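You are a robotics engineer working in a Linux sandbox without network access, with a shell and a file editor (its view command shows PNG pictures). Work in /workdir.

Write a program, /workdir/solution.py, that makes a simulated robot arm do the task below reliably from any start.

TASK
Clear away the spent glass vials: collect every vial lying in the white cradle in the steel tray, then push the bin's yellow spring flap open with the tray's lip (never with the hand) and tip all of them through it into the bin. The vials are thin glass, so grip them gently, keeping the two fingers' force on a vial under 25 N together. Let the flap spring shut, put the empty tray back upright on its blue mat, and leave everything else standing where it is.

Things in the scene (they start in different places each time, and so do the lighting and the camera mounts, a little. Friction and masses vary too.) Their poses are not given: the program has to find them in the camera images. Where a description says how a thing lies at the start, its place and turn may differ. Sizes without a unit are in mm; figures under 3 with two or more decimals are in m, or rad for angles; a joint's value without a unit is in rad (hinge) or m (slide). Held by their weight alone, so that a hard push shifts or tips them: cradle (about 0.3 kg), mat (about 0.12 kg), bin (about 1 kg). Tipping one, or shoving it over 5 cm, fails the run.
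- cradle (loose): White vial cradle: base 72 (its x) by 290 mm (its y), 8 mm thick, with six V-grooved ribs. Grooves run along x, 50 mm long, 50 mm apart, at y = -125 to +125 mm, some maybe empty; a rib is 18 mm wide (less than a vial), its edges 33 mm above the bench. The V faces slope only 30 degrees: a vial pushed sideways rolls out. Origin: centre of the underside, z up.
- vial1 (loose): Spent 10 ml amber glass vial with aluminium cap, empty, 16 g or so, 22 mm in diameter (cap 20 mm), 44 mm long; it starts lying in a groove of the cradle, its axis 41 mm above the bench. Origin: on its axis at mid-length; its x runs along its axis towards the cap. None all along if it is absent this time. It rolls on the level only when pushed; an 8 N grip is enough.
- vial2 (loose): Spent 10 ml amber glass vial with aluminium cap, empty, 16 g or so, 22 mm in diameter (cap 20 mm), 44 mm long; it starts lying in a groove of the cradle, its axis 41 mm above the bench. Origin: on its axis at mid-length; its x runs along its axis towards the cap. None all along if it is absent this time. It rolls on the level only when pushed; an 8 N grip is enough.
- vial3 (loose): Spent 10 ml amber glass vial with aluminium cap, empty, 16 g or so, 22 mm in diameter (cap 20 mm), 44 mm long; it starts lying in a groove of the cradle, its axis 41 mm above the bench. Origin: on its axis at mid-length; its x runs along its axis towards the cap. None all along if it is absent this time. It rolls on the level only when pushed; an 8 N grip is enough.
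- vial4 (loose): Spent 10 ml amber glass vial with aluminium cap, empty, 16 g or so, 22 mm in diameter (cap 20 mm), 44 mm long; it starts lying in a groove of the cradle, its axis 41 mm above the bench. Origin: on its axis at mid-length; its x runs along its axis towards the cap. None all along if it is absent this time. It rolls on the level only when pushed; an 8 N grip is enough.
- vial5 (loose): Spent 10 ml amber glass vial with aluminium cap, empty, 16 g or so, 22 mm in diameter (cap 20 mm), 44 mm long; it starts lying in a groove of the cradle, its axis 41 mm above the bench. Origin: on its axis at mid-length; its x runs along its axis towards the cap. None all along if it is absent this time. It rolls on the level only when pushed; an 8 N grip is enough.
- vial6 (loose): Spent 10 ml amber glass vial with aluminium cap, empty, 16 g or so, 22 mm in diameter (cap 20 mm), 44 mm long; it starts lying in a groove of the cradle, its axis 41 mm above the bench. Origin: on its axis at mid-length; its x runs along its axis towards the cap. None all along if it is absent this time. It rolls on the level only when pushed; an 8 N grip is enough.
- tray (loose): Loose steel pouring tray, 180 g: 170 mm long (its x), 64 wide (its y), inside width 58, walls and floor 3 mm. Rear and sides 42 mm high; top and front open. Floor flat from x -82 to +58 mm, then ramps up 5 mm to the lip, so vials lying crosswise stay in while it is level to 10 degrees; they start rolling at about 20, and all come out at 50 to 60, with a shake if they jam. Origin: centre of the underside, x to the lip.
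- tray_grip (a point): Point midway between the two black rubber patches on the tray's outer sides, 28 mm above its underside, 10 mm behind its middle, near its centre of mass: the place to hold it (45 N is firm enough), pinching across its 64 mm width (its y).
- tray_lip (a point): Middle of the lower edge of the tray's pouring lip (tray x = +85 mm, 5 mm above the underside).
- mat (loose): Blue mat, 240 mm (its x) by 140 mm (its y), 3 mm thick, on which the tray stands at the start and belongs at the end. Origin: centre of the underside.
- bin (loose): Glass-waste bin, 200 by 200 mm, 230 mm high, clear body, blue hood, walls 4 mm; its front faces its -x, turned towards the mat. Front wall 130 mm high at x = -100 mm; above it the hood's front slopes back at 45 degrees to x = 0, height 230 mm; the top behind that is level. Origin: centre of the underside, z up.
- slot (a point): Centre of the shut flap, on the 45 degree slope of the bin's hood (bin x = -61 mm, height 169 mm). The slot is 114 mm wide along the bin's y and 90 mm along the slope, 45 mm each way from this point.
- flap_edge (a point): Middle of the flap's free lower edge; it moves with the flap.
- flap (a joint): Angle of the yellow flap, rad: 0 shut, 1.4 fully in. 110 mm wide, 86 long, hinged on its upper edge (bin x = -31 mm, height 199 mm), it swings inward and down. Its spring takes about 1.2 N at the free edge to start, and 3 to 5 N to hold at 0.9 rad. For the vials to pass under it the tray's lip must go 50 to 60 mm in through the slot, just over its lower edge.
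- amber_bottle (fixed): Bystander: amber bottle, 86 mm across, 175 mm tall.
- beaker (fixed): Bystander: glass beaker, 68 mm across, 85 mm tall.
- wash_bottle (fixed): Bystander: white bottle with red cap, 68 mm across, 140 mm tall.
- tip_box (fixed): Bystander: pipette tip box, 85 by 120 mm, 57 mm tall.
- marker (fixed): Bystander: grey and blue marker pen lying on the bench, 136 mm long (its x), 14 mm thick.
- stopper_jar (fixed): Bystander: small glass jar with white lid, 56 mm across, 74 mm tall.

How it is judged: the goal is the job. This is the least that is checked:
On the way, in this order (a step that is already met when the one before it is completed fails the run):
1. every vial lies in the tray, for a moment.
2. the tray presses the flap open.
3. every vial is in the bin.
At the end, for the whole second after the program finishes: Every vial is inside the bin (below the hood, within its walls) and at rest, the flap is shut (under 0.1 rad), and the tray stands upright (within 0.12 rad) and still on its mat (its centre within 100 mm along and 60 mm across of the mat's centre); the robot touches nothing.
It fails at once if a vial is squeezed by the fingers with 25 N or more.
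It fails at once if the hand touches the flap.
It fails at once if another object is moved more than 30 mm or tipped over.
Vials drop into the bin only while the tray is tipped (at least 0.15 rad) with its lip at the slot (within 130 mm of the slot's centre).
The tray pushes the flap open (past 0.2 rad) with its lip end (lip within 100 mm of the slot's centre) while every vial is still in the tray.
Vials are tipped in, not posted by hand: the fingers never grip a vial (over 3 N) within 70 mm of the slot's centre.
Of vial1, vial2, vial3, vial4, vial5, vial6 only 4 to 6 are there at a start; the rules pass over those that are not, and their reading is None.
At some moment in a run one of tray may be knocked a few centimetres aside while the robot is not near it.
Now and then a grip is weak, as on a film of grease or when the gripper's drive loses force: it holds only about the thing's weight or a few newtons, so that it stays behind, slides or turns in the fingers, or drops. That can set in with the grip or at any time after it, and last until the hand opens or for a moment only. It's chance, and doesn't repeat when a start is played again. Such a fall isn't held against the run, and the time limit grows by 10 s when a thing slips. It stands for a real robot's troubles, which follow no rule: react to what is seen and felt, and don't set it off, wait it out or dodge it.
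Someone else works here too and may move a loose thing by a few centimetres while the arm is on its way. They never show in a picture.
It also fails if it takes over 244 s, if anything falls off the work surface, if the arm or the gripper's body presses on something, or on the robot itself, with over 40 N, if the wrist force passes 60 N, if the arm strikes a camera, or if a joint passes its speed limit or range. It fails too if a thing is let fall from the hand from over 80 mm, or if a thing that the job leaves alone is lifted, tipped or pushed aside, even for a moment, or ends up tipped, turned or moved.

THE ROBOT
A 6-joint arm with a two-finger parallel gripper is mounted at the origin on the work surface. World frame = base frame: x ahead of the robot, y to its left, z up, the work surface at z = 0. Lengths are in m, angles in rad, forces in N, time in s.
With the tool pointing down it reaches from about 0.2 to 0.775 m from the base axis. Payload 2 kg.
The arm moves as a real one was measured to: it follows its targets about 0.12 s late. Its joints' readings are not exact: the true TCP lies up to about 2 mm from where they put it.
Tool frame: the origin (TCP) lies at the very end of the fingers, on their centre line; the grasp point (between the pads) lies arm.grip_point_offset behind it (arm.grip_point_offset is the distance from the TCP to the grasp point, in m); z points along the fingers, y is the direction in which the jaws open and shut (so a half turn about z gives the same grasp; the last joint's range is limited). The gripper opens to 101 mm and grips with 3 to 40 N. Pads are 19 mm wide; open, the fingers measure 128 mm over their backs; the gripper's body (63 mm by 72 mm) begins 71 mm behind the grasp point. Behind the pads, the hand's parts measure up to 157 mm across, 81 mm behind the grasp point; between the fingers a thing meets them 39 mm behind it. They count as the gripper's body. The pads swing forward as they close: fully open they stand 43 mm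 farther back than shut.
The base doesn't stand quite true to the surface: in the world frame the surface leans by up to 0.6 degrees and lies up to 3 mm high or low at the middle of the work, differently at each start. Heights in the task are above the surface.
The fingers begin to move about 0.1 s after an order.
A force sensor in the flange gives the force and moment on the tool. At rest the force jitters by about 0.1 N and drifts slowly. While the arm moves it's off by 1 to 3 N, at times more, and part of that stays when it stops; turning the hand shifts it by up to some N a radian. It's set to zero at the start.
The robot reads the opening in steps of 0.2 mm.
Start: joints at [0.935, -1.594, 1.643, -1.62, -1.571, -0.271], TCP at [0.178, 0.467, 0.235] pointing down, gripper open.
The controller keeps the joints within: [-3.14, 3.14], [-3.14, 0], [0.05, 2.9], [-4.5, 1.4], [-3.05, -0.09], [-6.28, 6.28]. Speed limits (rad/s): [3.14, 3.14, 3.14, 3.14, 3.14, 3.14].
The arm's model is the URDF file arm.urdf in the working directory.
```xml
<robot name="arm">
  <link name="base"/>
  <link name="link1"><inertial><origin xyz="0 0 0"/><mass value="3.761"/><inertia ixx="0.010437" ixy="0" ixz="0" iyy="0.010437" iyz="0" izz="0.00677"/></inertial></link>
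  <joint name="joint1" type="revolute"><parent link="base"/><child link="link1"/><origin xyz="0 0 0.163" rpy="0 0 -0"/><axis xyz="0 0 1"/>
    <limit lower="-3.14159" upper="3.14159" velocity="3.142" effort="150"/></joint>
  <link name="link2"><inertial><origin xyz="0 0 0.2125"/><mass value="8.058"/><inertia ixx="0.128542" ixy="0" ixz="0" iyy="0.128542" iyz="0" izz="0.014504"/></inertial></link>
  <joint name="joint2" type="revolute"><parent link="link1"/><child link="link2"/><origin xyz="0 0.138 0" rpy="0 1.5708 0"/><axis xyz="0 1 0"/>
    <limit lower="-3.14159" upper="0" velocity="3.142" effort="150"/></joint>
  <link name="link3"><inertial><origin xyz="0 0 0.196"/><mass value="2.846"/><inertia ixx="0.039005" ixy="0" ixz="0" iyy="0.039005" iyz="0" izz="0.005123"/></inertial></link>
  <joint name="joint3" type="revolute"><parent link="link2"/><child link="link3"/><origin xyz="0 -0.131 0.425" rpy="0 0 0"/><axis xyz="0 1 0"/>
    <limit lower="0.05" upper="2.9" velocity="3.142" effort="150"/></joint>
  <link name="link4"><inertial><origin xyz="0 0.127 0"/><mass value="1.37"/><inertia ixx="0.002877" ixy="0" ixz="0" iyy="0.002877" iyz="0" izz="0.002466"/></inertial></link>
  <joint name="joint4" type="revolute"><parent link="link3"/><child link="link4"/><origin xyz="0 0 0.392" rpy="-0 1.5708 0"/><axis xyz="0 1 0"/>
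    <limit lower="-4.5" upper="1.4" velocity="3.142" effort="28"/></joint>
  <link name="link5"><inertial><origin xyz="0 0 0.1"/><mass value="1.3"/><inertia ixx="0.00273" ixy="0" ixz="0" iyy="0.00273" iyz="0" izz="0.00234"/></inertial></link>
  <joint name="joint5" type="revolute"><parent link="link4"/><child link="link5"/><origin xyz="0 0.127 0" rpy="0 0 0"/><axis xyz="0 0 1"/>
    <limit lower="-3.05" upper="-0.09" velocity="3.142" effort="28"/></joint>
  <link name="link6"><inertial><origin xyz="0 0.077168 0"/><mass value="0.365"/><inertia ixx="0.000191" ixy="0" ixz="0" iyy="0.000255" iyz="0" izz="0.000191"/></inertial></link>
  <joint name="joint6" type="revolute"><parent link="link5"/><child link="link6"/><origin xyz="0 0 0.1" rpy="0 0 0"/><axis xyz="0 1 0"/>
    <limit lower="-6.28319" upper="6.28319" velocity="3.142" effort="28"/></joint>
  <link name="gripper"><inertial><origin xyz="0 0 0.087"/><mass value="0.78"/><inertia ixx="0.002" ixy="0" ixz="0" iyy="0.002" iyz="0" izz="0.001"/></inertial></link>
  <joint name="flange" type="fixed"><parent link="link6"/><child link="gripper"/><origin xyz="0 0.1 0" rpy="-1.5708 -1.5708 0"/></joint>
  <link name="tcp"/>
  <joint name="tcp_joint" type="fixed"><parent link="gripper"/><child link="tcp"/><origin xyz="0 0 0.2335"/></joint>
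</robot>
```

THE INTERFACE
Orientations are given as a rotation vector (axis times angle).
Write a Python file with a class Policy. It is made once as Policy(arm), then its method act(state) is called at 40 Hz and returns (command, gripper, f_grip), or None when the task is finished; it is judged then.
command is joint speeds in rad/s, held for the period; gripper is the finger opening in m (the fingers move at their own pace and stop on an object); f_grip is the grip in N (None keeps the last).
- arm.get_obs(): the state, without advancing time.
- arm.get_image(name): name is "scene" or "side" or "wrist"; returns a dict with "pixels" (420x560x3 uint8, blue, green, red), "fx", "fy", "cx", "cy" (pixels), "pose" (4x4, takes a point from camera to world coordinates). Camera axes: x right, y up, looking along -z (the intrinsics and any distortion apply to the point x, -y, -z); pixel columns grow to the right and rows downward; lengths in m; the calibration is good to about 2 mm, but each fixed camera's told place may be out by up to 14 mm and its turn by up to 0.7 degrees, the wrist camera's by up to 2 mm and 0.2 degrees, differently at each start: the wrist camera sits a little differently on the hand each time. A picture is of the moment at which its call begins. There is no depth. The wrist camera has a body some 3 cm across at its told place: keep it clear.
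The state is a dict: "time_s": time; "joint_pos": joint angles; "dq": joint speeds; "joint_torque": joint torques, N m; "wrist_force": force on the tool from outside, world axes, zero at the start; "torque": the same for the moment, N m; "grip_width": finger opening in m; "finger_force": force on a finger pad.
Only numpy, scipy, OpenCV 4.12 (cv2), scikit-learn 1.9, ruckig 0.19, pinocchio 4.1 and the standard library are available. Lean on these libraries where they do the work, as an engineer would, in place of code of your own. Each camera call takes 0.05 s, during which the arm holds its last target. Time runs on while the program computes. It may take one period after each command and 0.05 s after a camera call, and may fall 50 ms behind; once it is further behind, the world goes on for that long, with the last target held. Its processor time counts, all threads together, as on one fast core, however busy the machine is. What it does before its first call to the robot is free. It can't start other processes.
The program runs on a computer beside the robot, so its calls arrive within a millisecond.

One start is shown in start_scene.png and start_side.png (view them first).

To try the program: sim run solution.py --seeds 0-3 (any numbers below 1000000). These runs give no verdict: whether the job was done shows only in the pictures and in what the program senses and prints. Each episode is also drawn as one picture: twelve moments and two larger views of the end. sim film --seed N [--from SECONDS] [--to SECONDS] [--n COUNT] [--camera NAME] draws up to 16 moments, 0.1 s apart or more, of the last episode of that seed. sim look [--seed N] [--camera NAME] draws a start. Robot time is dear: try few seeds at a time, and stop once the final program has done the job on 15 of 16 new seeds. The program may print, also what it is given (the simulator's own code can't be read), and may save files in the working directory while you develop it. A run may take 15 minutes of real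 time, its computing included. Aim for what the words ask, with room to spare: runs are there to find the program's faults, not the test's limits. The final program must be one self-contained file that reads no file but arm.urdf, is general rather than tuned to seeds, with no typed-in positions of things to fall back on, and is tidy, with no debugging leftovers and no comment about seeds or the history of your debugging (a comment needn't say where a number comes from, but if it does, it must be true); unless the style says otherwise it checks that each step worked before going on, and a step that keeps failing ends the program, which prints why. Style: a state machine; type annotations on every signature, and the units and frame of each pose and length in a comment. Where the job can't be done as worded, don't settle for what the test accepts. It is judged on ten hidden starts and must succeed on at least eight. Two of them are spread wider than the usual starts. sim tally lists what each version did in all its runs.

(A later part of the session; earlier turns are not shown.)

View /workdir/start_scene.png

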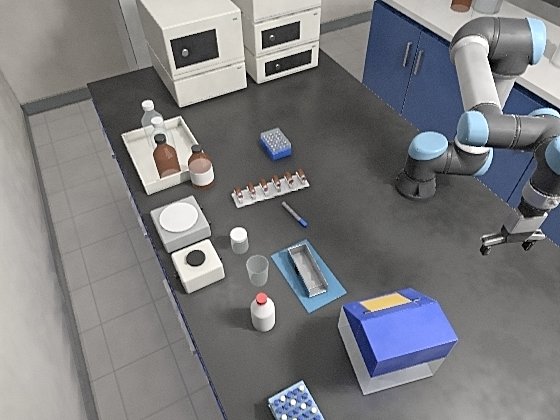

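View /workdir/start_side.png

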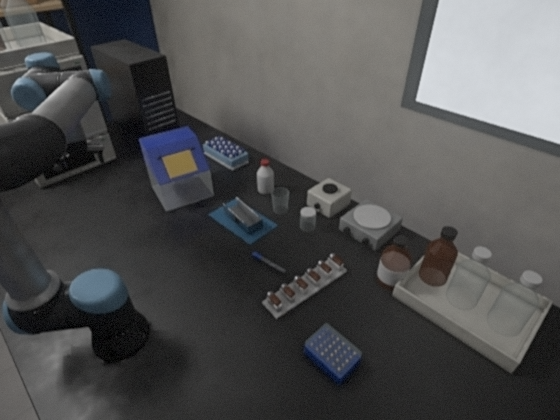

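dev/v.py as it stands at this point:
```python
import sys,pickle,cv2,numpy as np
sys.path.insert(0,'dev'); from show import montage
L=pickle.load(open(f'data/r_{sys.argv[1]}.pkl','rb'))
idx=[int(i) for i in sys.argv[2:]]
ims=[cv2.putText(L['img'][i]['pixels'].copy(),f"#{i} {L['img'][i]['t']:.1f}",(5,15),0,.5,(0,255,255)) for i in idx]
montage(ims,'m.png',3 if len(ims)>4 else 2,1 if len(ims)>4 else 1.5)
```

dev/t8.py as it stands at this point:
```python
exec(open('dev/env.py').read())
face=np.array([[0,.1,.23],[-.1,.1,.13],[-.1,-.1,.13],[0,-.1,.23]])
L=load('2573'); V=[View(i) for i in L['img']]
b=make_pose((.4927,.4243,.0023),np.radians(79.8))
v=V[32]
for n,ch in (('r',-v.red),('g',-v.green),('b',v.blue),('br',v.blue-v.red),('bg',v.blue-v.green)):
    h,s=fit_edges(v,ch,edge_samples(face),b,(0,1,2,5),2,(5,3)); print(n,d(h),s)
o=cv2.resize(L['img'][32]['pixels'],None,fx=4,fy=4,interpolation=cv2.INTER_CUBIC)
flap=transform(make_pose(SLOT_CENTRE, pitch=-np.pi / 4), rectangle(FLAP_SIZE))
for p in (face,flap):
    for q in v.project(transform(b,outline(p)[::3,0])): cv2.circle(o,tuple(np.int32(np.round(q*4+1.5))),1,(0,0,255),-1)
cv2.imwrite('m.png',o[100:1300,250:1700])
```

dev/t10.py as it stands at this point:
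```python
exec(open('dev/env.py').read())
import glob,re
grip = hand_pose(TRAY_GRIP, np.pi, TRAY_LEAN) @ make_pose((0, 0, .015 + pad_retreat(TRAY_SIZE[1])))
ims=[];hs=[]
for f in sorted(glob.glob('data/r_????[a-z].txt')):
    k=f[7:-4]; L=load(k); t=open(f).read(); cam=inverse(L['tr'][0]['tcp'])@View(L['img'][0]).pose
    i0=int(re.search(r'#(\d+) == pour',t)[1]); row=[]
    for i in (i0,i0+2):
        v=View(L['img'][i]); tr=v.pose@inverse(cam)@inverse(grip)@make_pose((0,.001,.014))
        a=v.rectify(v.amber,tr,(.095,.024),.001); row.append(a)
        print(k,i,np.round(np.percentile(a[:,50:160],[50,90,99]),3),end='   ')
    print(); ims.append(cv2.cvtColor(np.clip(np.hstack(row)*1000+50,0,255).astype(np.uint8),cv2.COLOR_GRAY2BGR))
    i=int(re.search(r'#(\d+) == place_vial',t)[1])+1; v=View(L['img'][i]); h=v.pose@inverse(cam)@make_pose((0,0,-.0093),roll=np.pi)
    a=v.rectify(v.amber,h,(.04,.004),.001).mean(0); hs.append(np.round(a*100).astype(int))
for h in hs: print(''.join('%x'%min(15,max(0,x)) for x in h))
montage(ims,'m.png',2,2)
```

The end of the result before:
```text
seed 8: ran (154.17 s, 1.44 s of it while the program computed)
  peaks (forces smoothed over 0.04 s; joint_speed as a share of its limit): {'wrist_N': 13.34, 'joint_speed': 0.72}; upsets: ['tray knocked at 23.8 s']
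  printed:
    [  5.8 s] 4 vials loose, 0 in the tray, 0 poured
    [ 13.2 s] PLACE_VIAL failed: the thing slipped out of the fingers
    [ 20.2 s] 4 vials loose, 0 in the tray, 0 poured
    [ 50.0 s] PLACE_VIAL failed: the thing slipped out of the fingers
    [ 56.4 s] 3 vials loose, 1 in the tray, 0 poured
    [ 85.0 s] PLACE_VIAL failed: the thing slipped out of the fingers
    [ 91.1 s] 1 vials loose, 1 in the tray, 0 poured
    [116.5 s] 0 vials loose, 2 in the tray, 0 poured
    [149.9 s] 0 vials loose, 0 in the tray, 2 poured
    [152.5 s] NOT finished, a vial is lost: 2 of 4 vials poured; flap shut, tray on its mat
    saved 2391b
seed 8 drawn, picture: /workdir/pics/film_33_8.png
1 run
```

```bash
cd /workdir && cat data/r_2391b.txt | grep -v "locate_mat\|track_"
```

```text
0.1 #0 == survey
5.8 #6 locate_tray [0.4264 0.0571 0.0045]@103.3 1.0000
5.8 #6 tray_load 0 -0.0820 
5.8 #6 !! 4 vials loose, 0 in the tray, 0 poured
5.8 #6 == pick_vial
9.0 #8 triangulate [ 0.3458 -0.3043  0.0429] 
9.0 #8 grasp [ 0.3458 -0.3043  0.0429] -77.2419 up False stray False 0 -> [ 0.3458 -0.3043  0.0342]@102.8 0.0220 0.0000 False
13.0 #9 == place_vial
13.2 #9 !! PLACE_VIAL failed: the thing slipped out of the fingers
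13.2 #9 == recover
13.5 #9 == survey
20.2 #13 locate_tray [0.4263 0.0571 0.0045]@103.3 1.0000
20.2 #13 tray_load 0 -0.0820 
20.2 #13 !! 4 vials loose, 0 in the tray, 0 poured
20.2 #13 == pick_vial
22.9 #15 triangulate [ 0.2991 -0.3874  0.011 ] 
22.9 #15 grasp [ 0.2991 -0.3874  0.0125] 56.1485 up False stray True 4639 -> [ 0.2991 -0.3874 -0.0004]@-33.9 0.0440 0.0000 True
36.7 #15 == place_vial
39.0 #16 locate_tray [0.4486 0.0929 0.0045]@101.8 0.8350
39.0 #16 tray_load 0 -0.0820 
43.1 #16 == pick_vial
45.5 #18 triangulate [ 0.4906 -0.2643  0.0447] 
45.5 #18 grasp [ 0.4906 -0.2643  0.0447] -77.2084 up False stray False 0 -> [ 0.4906 -0.2643  0.0359]@102.8 0.0220 0.0000 False
49.4 #19 == place_vial
50.0 #19 !! PLACE_VIAL failed: the thing slipped out of the fingers
50.0 #19 == recover
50.4 #19 == survey
56.4 #23 locate_tray [0.4483 0.0927 0.0053]@101.8 0.9850
56.4 #23 tray_load 1 -0.0300 
56.4 #23 !! 3 vials loose, 1 in the tray, 0 poured
56.4 #23 == pick_vial
58.3 #25 grasp [ 0.4662 -0.0837  0.0133] 69.3716 up False stray True 649 -> [ 0.4662 -0.0837  0.0004]@-20.6 0.0440 0.0000 True
72.1 #25 == place_vial
73.8 #26 locate_tray [0.4491 0.0935 0.0053]@101.7 0.8250
73.8 #26 tray_load 1 -0.0310 
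77.9 #26 == pick_vial
80.2 #28 triangulate [ 0.5392 -0.2518  0.0449] 
80.2 #28 grasp [ 0.5392 -0.2518  0.0449] -76.7378 up False stray False 0 -> [ 0.5392 -0.2518  0.0362]@103.3 0.0220 0.0000 False
84.1 #29 == place_vial
85.0 #29 !! PLACE_VIAL failed: the thing slipped out of the fingers
85.0 #29 == recover
85.3 #29 == survey
91.1 #33 locate_tray [0.4484 0.0934 0.0051]@101.4 0.9950
91.1 #33 tray_load 1 0.0190 
91.1 #33 !! 1 vials loose, 1 in the tray, 0 poured
91.1 #33 == pick_vial
94.1 #35 triangulate [ 0.5865 -0.2346  0.0447] 
94.1 #35 grasp [ 0.5865 -0.2346  0.0447] -76.7929 up False stray False 0 -> [ 0.5865 -0.2346  0.0359]@103.2 0.0220 0.0000 False
98.0 #36 == place_vial
99.7 #37 locate_tray [0.4488 0.0942 0.0051]@101.5 0.9850
99.7 #37 tray_load 2 0.0190 
99.7 #37 vial_offset 0.0050 
105.5 #37 == survey
111.2 #41 locate_tray [0.4484 0.0935 0.0055]@101.4 0.9900
111.2 #41 tray_load 2 0.0000 
116.5 #43 !! 0 vials loose, 2 in the tray, 0 poured
116.5 #43 == locate_bin
119.4 #44 locate_bin [0.5619 0.3168 0.0022]@73.6 1.0000
119.4 #45 == grasp_tray
121.2 #46 locate_tray [0.4482 0.0944 0.0055]@101.4 0.8200
124.6 #48 == open_flap
128.1 #51 == pour
130.1 #54 tray_is_empty True 
130.1 #54 == return_tray
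136.3 #54 == survey
144.5 #58 locate_tray [0.4377 0.0491 0.0046]@87.3 0.8850
144.5 #58 tray_load 0 -0.0820 
149.9 #60 !! 0 vials loose, 0 in the tray, 2 poured
149.9 #60 == verify
152.5 #61 locate_bin [0.5618 0.3171 0.0023]@73.6 0.9667
152.5 #62 !! NOT finished, a vial is lost: 2 of 4 vials poured; flap shut, tray on its mat
```

```bash
cd /workdir && python3 dev/v.py 2391b 16 24 25 26 31 32 33 37 57
```

View /workdir/m.png

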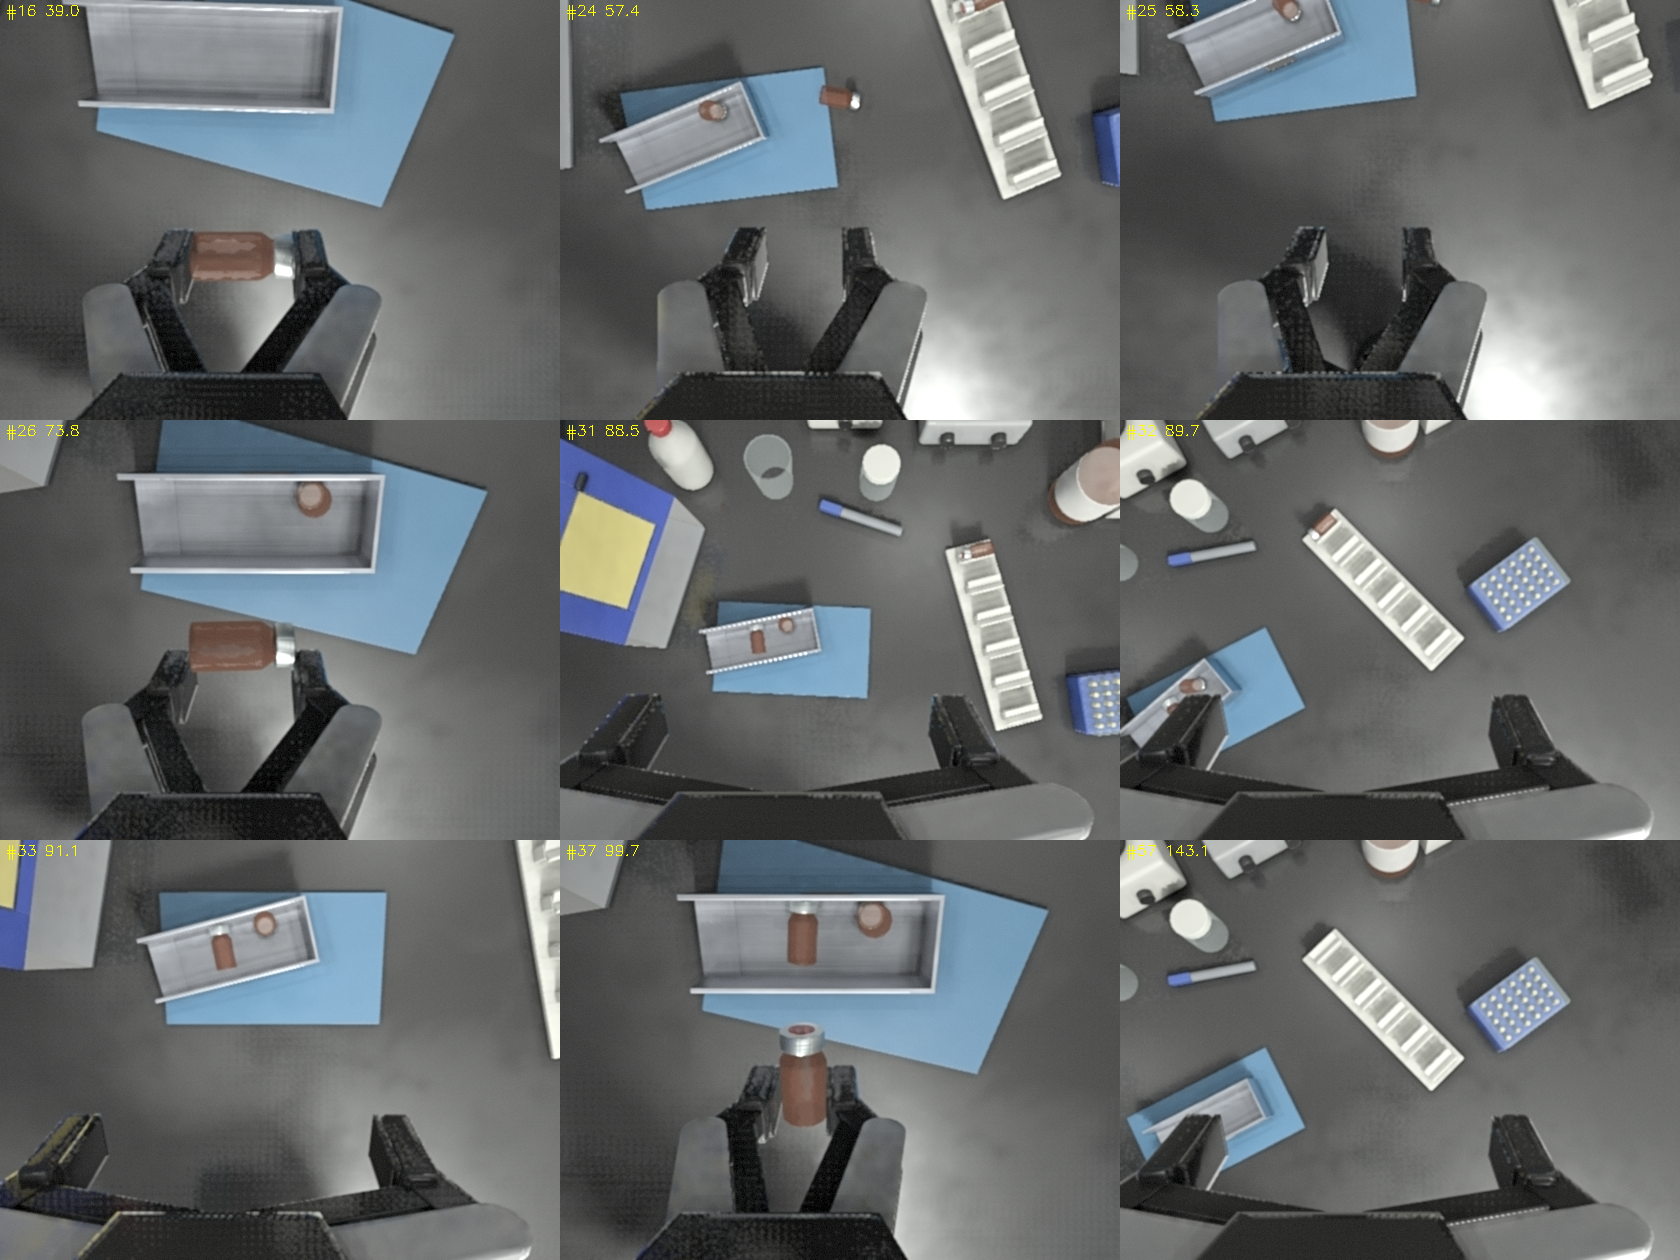

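```bash
cd /workdir && python3 dev/v.py 2391b 30 42 43 44 63 64; sim film --seed 8 --from 84.8 --to 86.3 --n 12 --camera wrist
```

View /workdir/m.png

```text
picture: /workdir/pics/part_6_8.png
```

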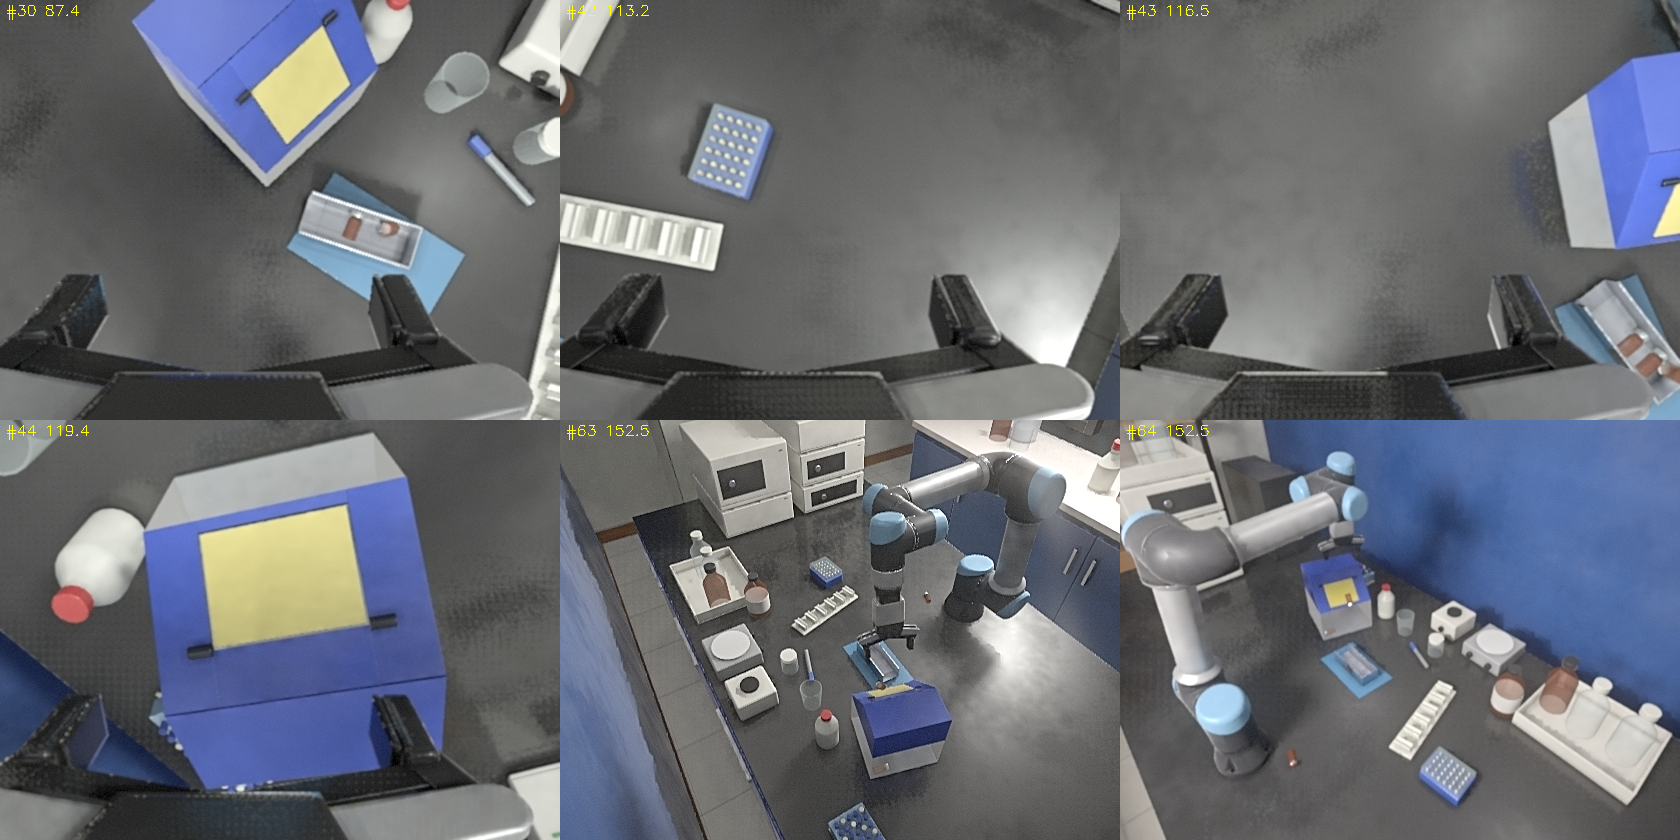

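```bash
cd /workdir && python3 dev/v.py 2391b 46 51 52 55 61 53; sim film --seed 8 --from 128.4 --to 132.4 --n 16 --camera wrist
```

View /workdir/m.png

View /workdir/pics/part_7_8.png

```text
picture: /workdir/pics/part_7_8.png
```

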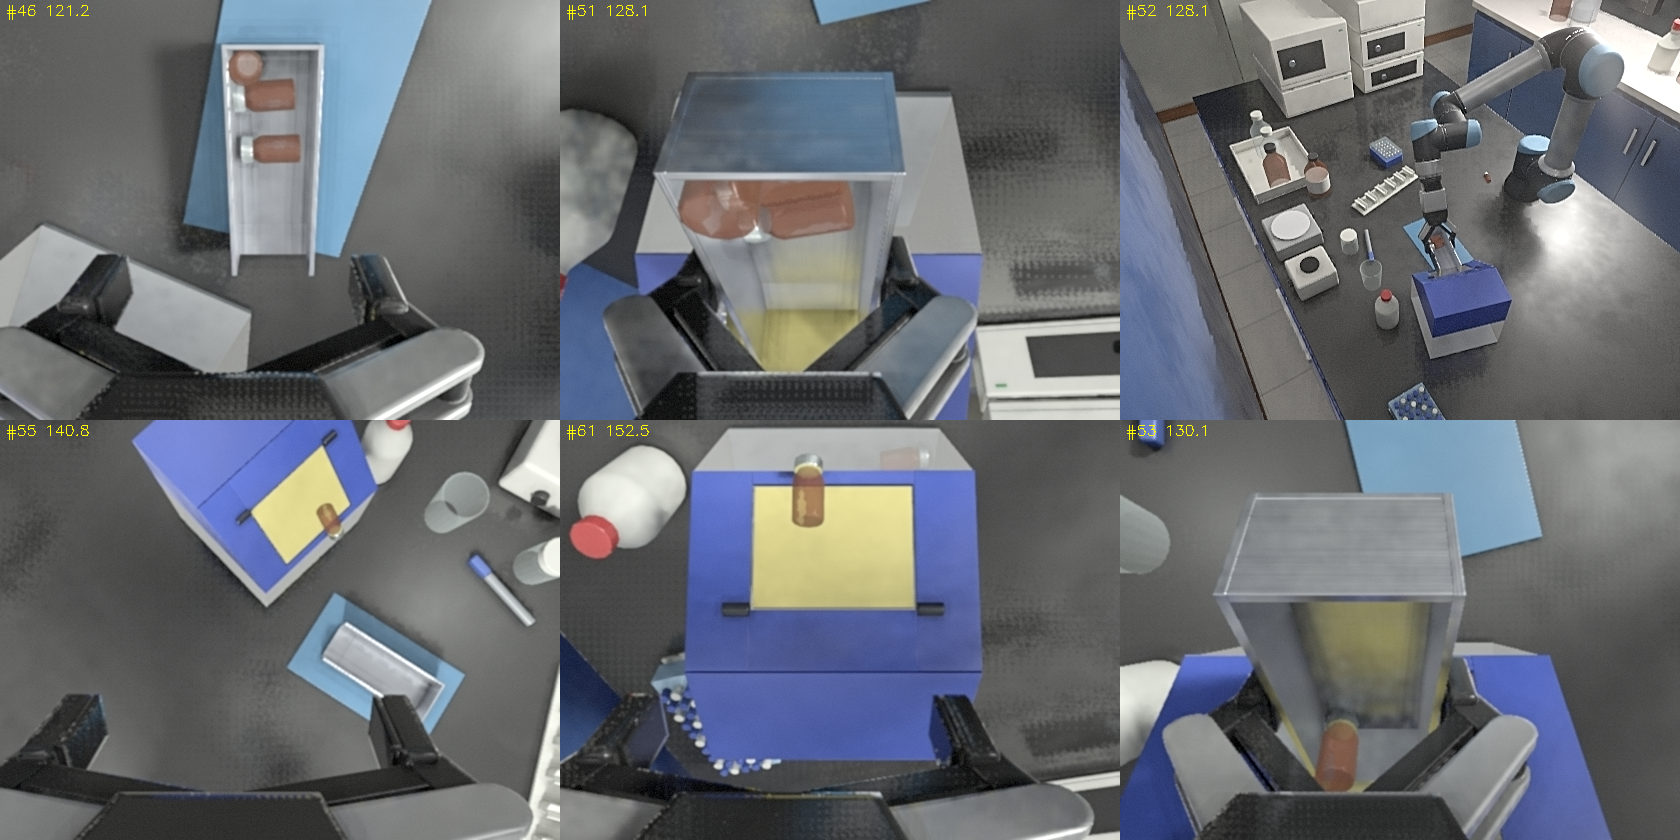

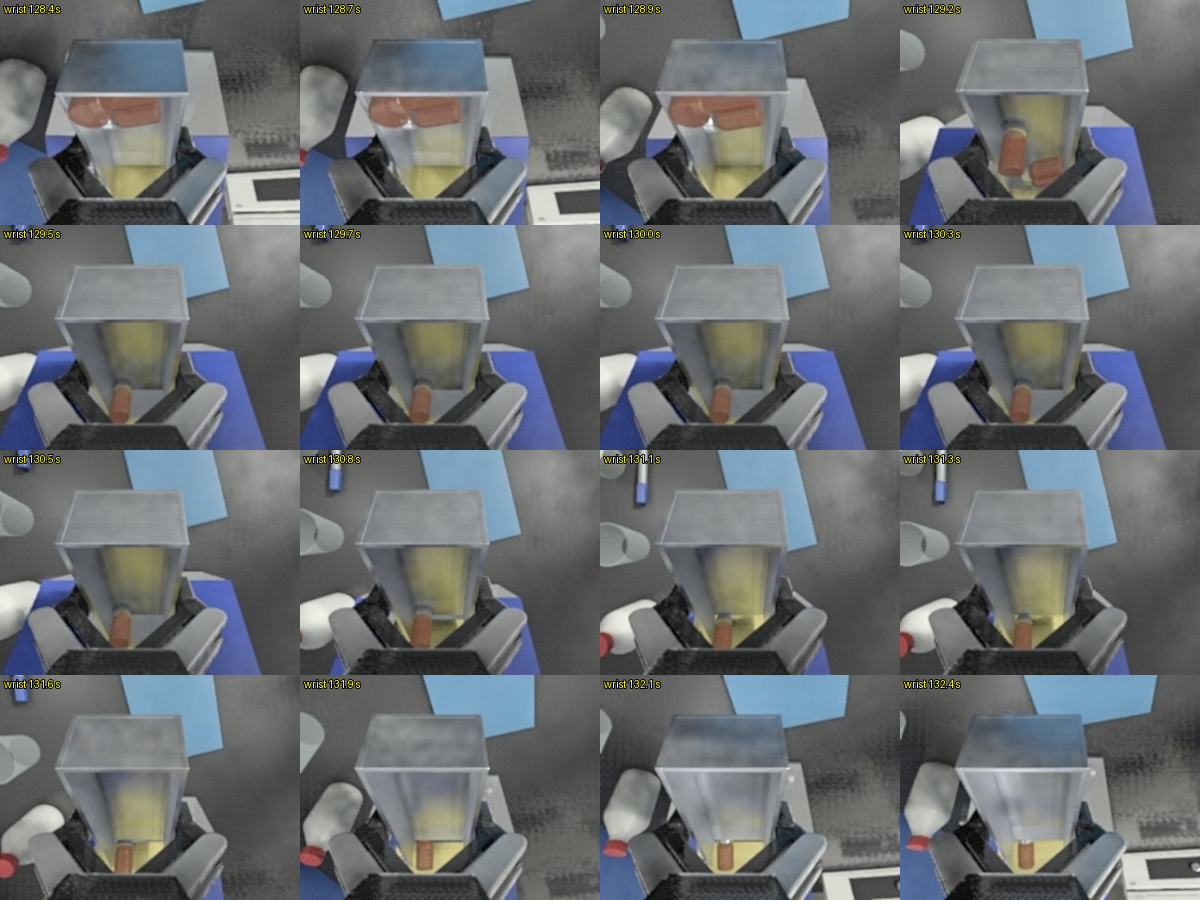

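```bash
cd /workdir && grep locate_mat data/r_2391b.txt; python3 - <<'E'
exec(open('dev/env.py').read())
import glob,re
L=load('2391b'); v=View(L['img'][24])
ln=[l for l in L['log'] if 'locate_mat' in l and '#23' in l][0]
def pp(l):
    m=re.search(r'\[(.*?)\]@(\S+)',l); return make_pose([float(x) for x in m[1].split()],np.radians(float(m[2])))
mat=pp(ln)
fr=make_pose((0.4662,-0.0837,0.0133),np.radians(69.37))
sp=edge_points(v,fr,(.09,.09)); own=(0.053,0.022)
w=transform(fr,sp[inside(sp[:,0],sp[:,1],own,.005)==0]); x,y,_=transform(inverse(mat),w).T
keep=inside(x,y,MAT_SIZE,.005)==inside(x,y,MAT_SIZE,-.005)
im=cv2.resize(L['img'][24]['pixels'],None,fx=3,fy=3)
for p,k in zip(v.project(w),keep): cv2.circle(im,(int(p[0]*3+1),int(p[1]*3+1)),1,(0,0,255) if k else (0,255,255),-1)
cv2.imwrite('m.png',im[:700,400:1300])
# count margins
r=[]
for f in sorted(glob.glob('data/r_????[a-z].txt')):
    lines=open(f).read().split('\n'); L=load(f[7:12]); o=[]
    for a,b in zip(lines,lines[1:]):
        if 'locate_tray' in a and 'tray_load' in b and '@' in a:
            i=int(re.search(r'#(\d+)',a)[1]); t=pp(a); x=amber_points(View(L['img'][i]),shifted(t,(0,0,.014)),(.09,.024))[:,0]; x=x[x>TRAY_REAR]
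            o.append(round(len(x)/770/1.05,2))
    print(f[7:12],[x for x in o if x>0])
E
```

View /workdir/m.png

```text
5.8 #6 locate_mat [0.4373 0.0498 0.0015]@87.4 0.9947
20.2 #13 locate_mat [0.4374 0.0498 0.0015]@87.4 1.0000
56.4 #23 locate_mat [0.4375 0.05   0.0023]@87.4 0.9211
91.1 #33 locate_mat [0.4373 0.05   0.0021]@87.4 0.9158
111.2 #41 locate_mat [0.4373 0.0501 0.0025]@87.4 0.9158
144.5 #58 locate_mat [0.4374 0.0498 0.0016]@87.4 1.0000
2367a [1.0, 1.98, 2.97, 3.97, 4.98, 6.03]
2381a [0.99, 1.96, 3.01, 4.03, 5.05, 5.98, 6.02]
2391a [0.89, 1.98, 2.97, 3.87]
2391b [0.46, 0.63, 1.44, 1.62, 2.36]
2399a [0.99, 2.05, 2.97, 4.0, 4.96]
2399b [1.05, 1.87, 2.97, 3.94, 4.93]
2399c []
2418a [0.96, 1.94, 3.02, 3.92, 4.85, 5.81, 5.78]
2427a [0.94, 1.93, 2.94, 3.93, 4.89]
2427b [0.91, 0.94, 1.94, 1.96, 1.95, 2.86, 2.87, 3.89]
2435a [1.08, 2.06, 3.06, 4.12, 4.31]
2454a [1.17, 2.06, 3.15, 4.21, 5.25, 6.09]
2469a [0.97, 1.81, 1.81, 2.71, 3.77, 4.74, 5.51]
2509a [0.2, 1.01, 2.0, 3.03, 3.92, 4.02, 4.92]
2539a [0.92, 1.89, 2.86, 3.79, 4.68]
2539b [1.08, 2.14, 3.22, 4.29, 5.28, 5.36, 6.31]
2547a [1.07, 2.15, 3.21, 4.24, 5.33]
2556a [0.99, 2.01, 3.01, 4.08, 5.03]
2561a [1.08, 2.13, 3.18, 4.22, 5.21]
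2620a [1.0, 1.97, 2.96, 4.02, 5.01, 5.92]
```

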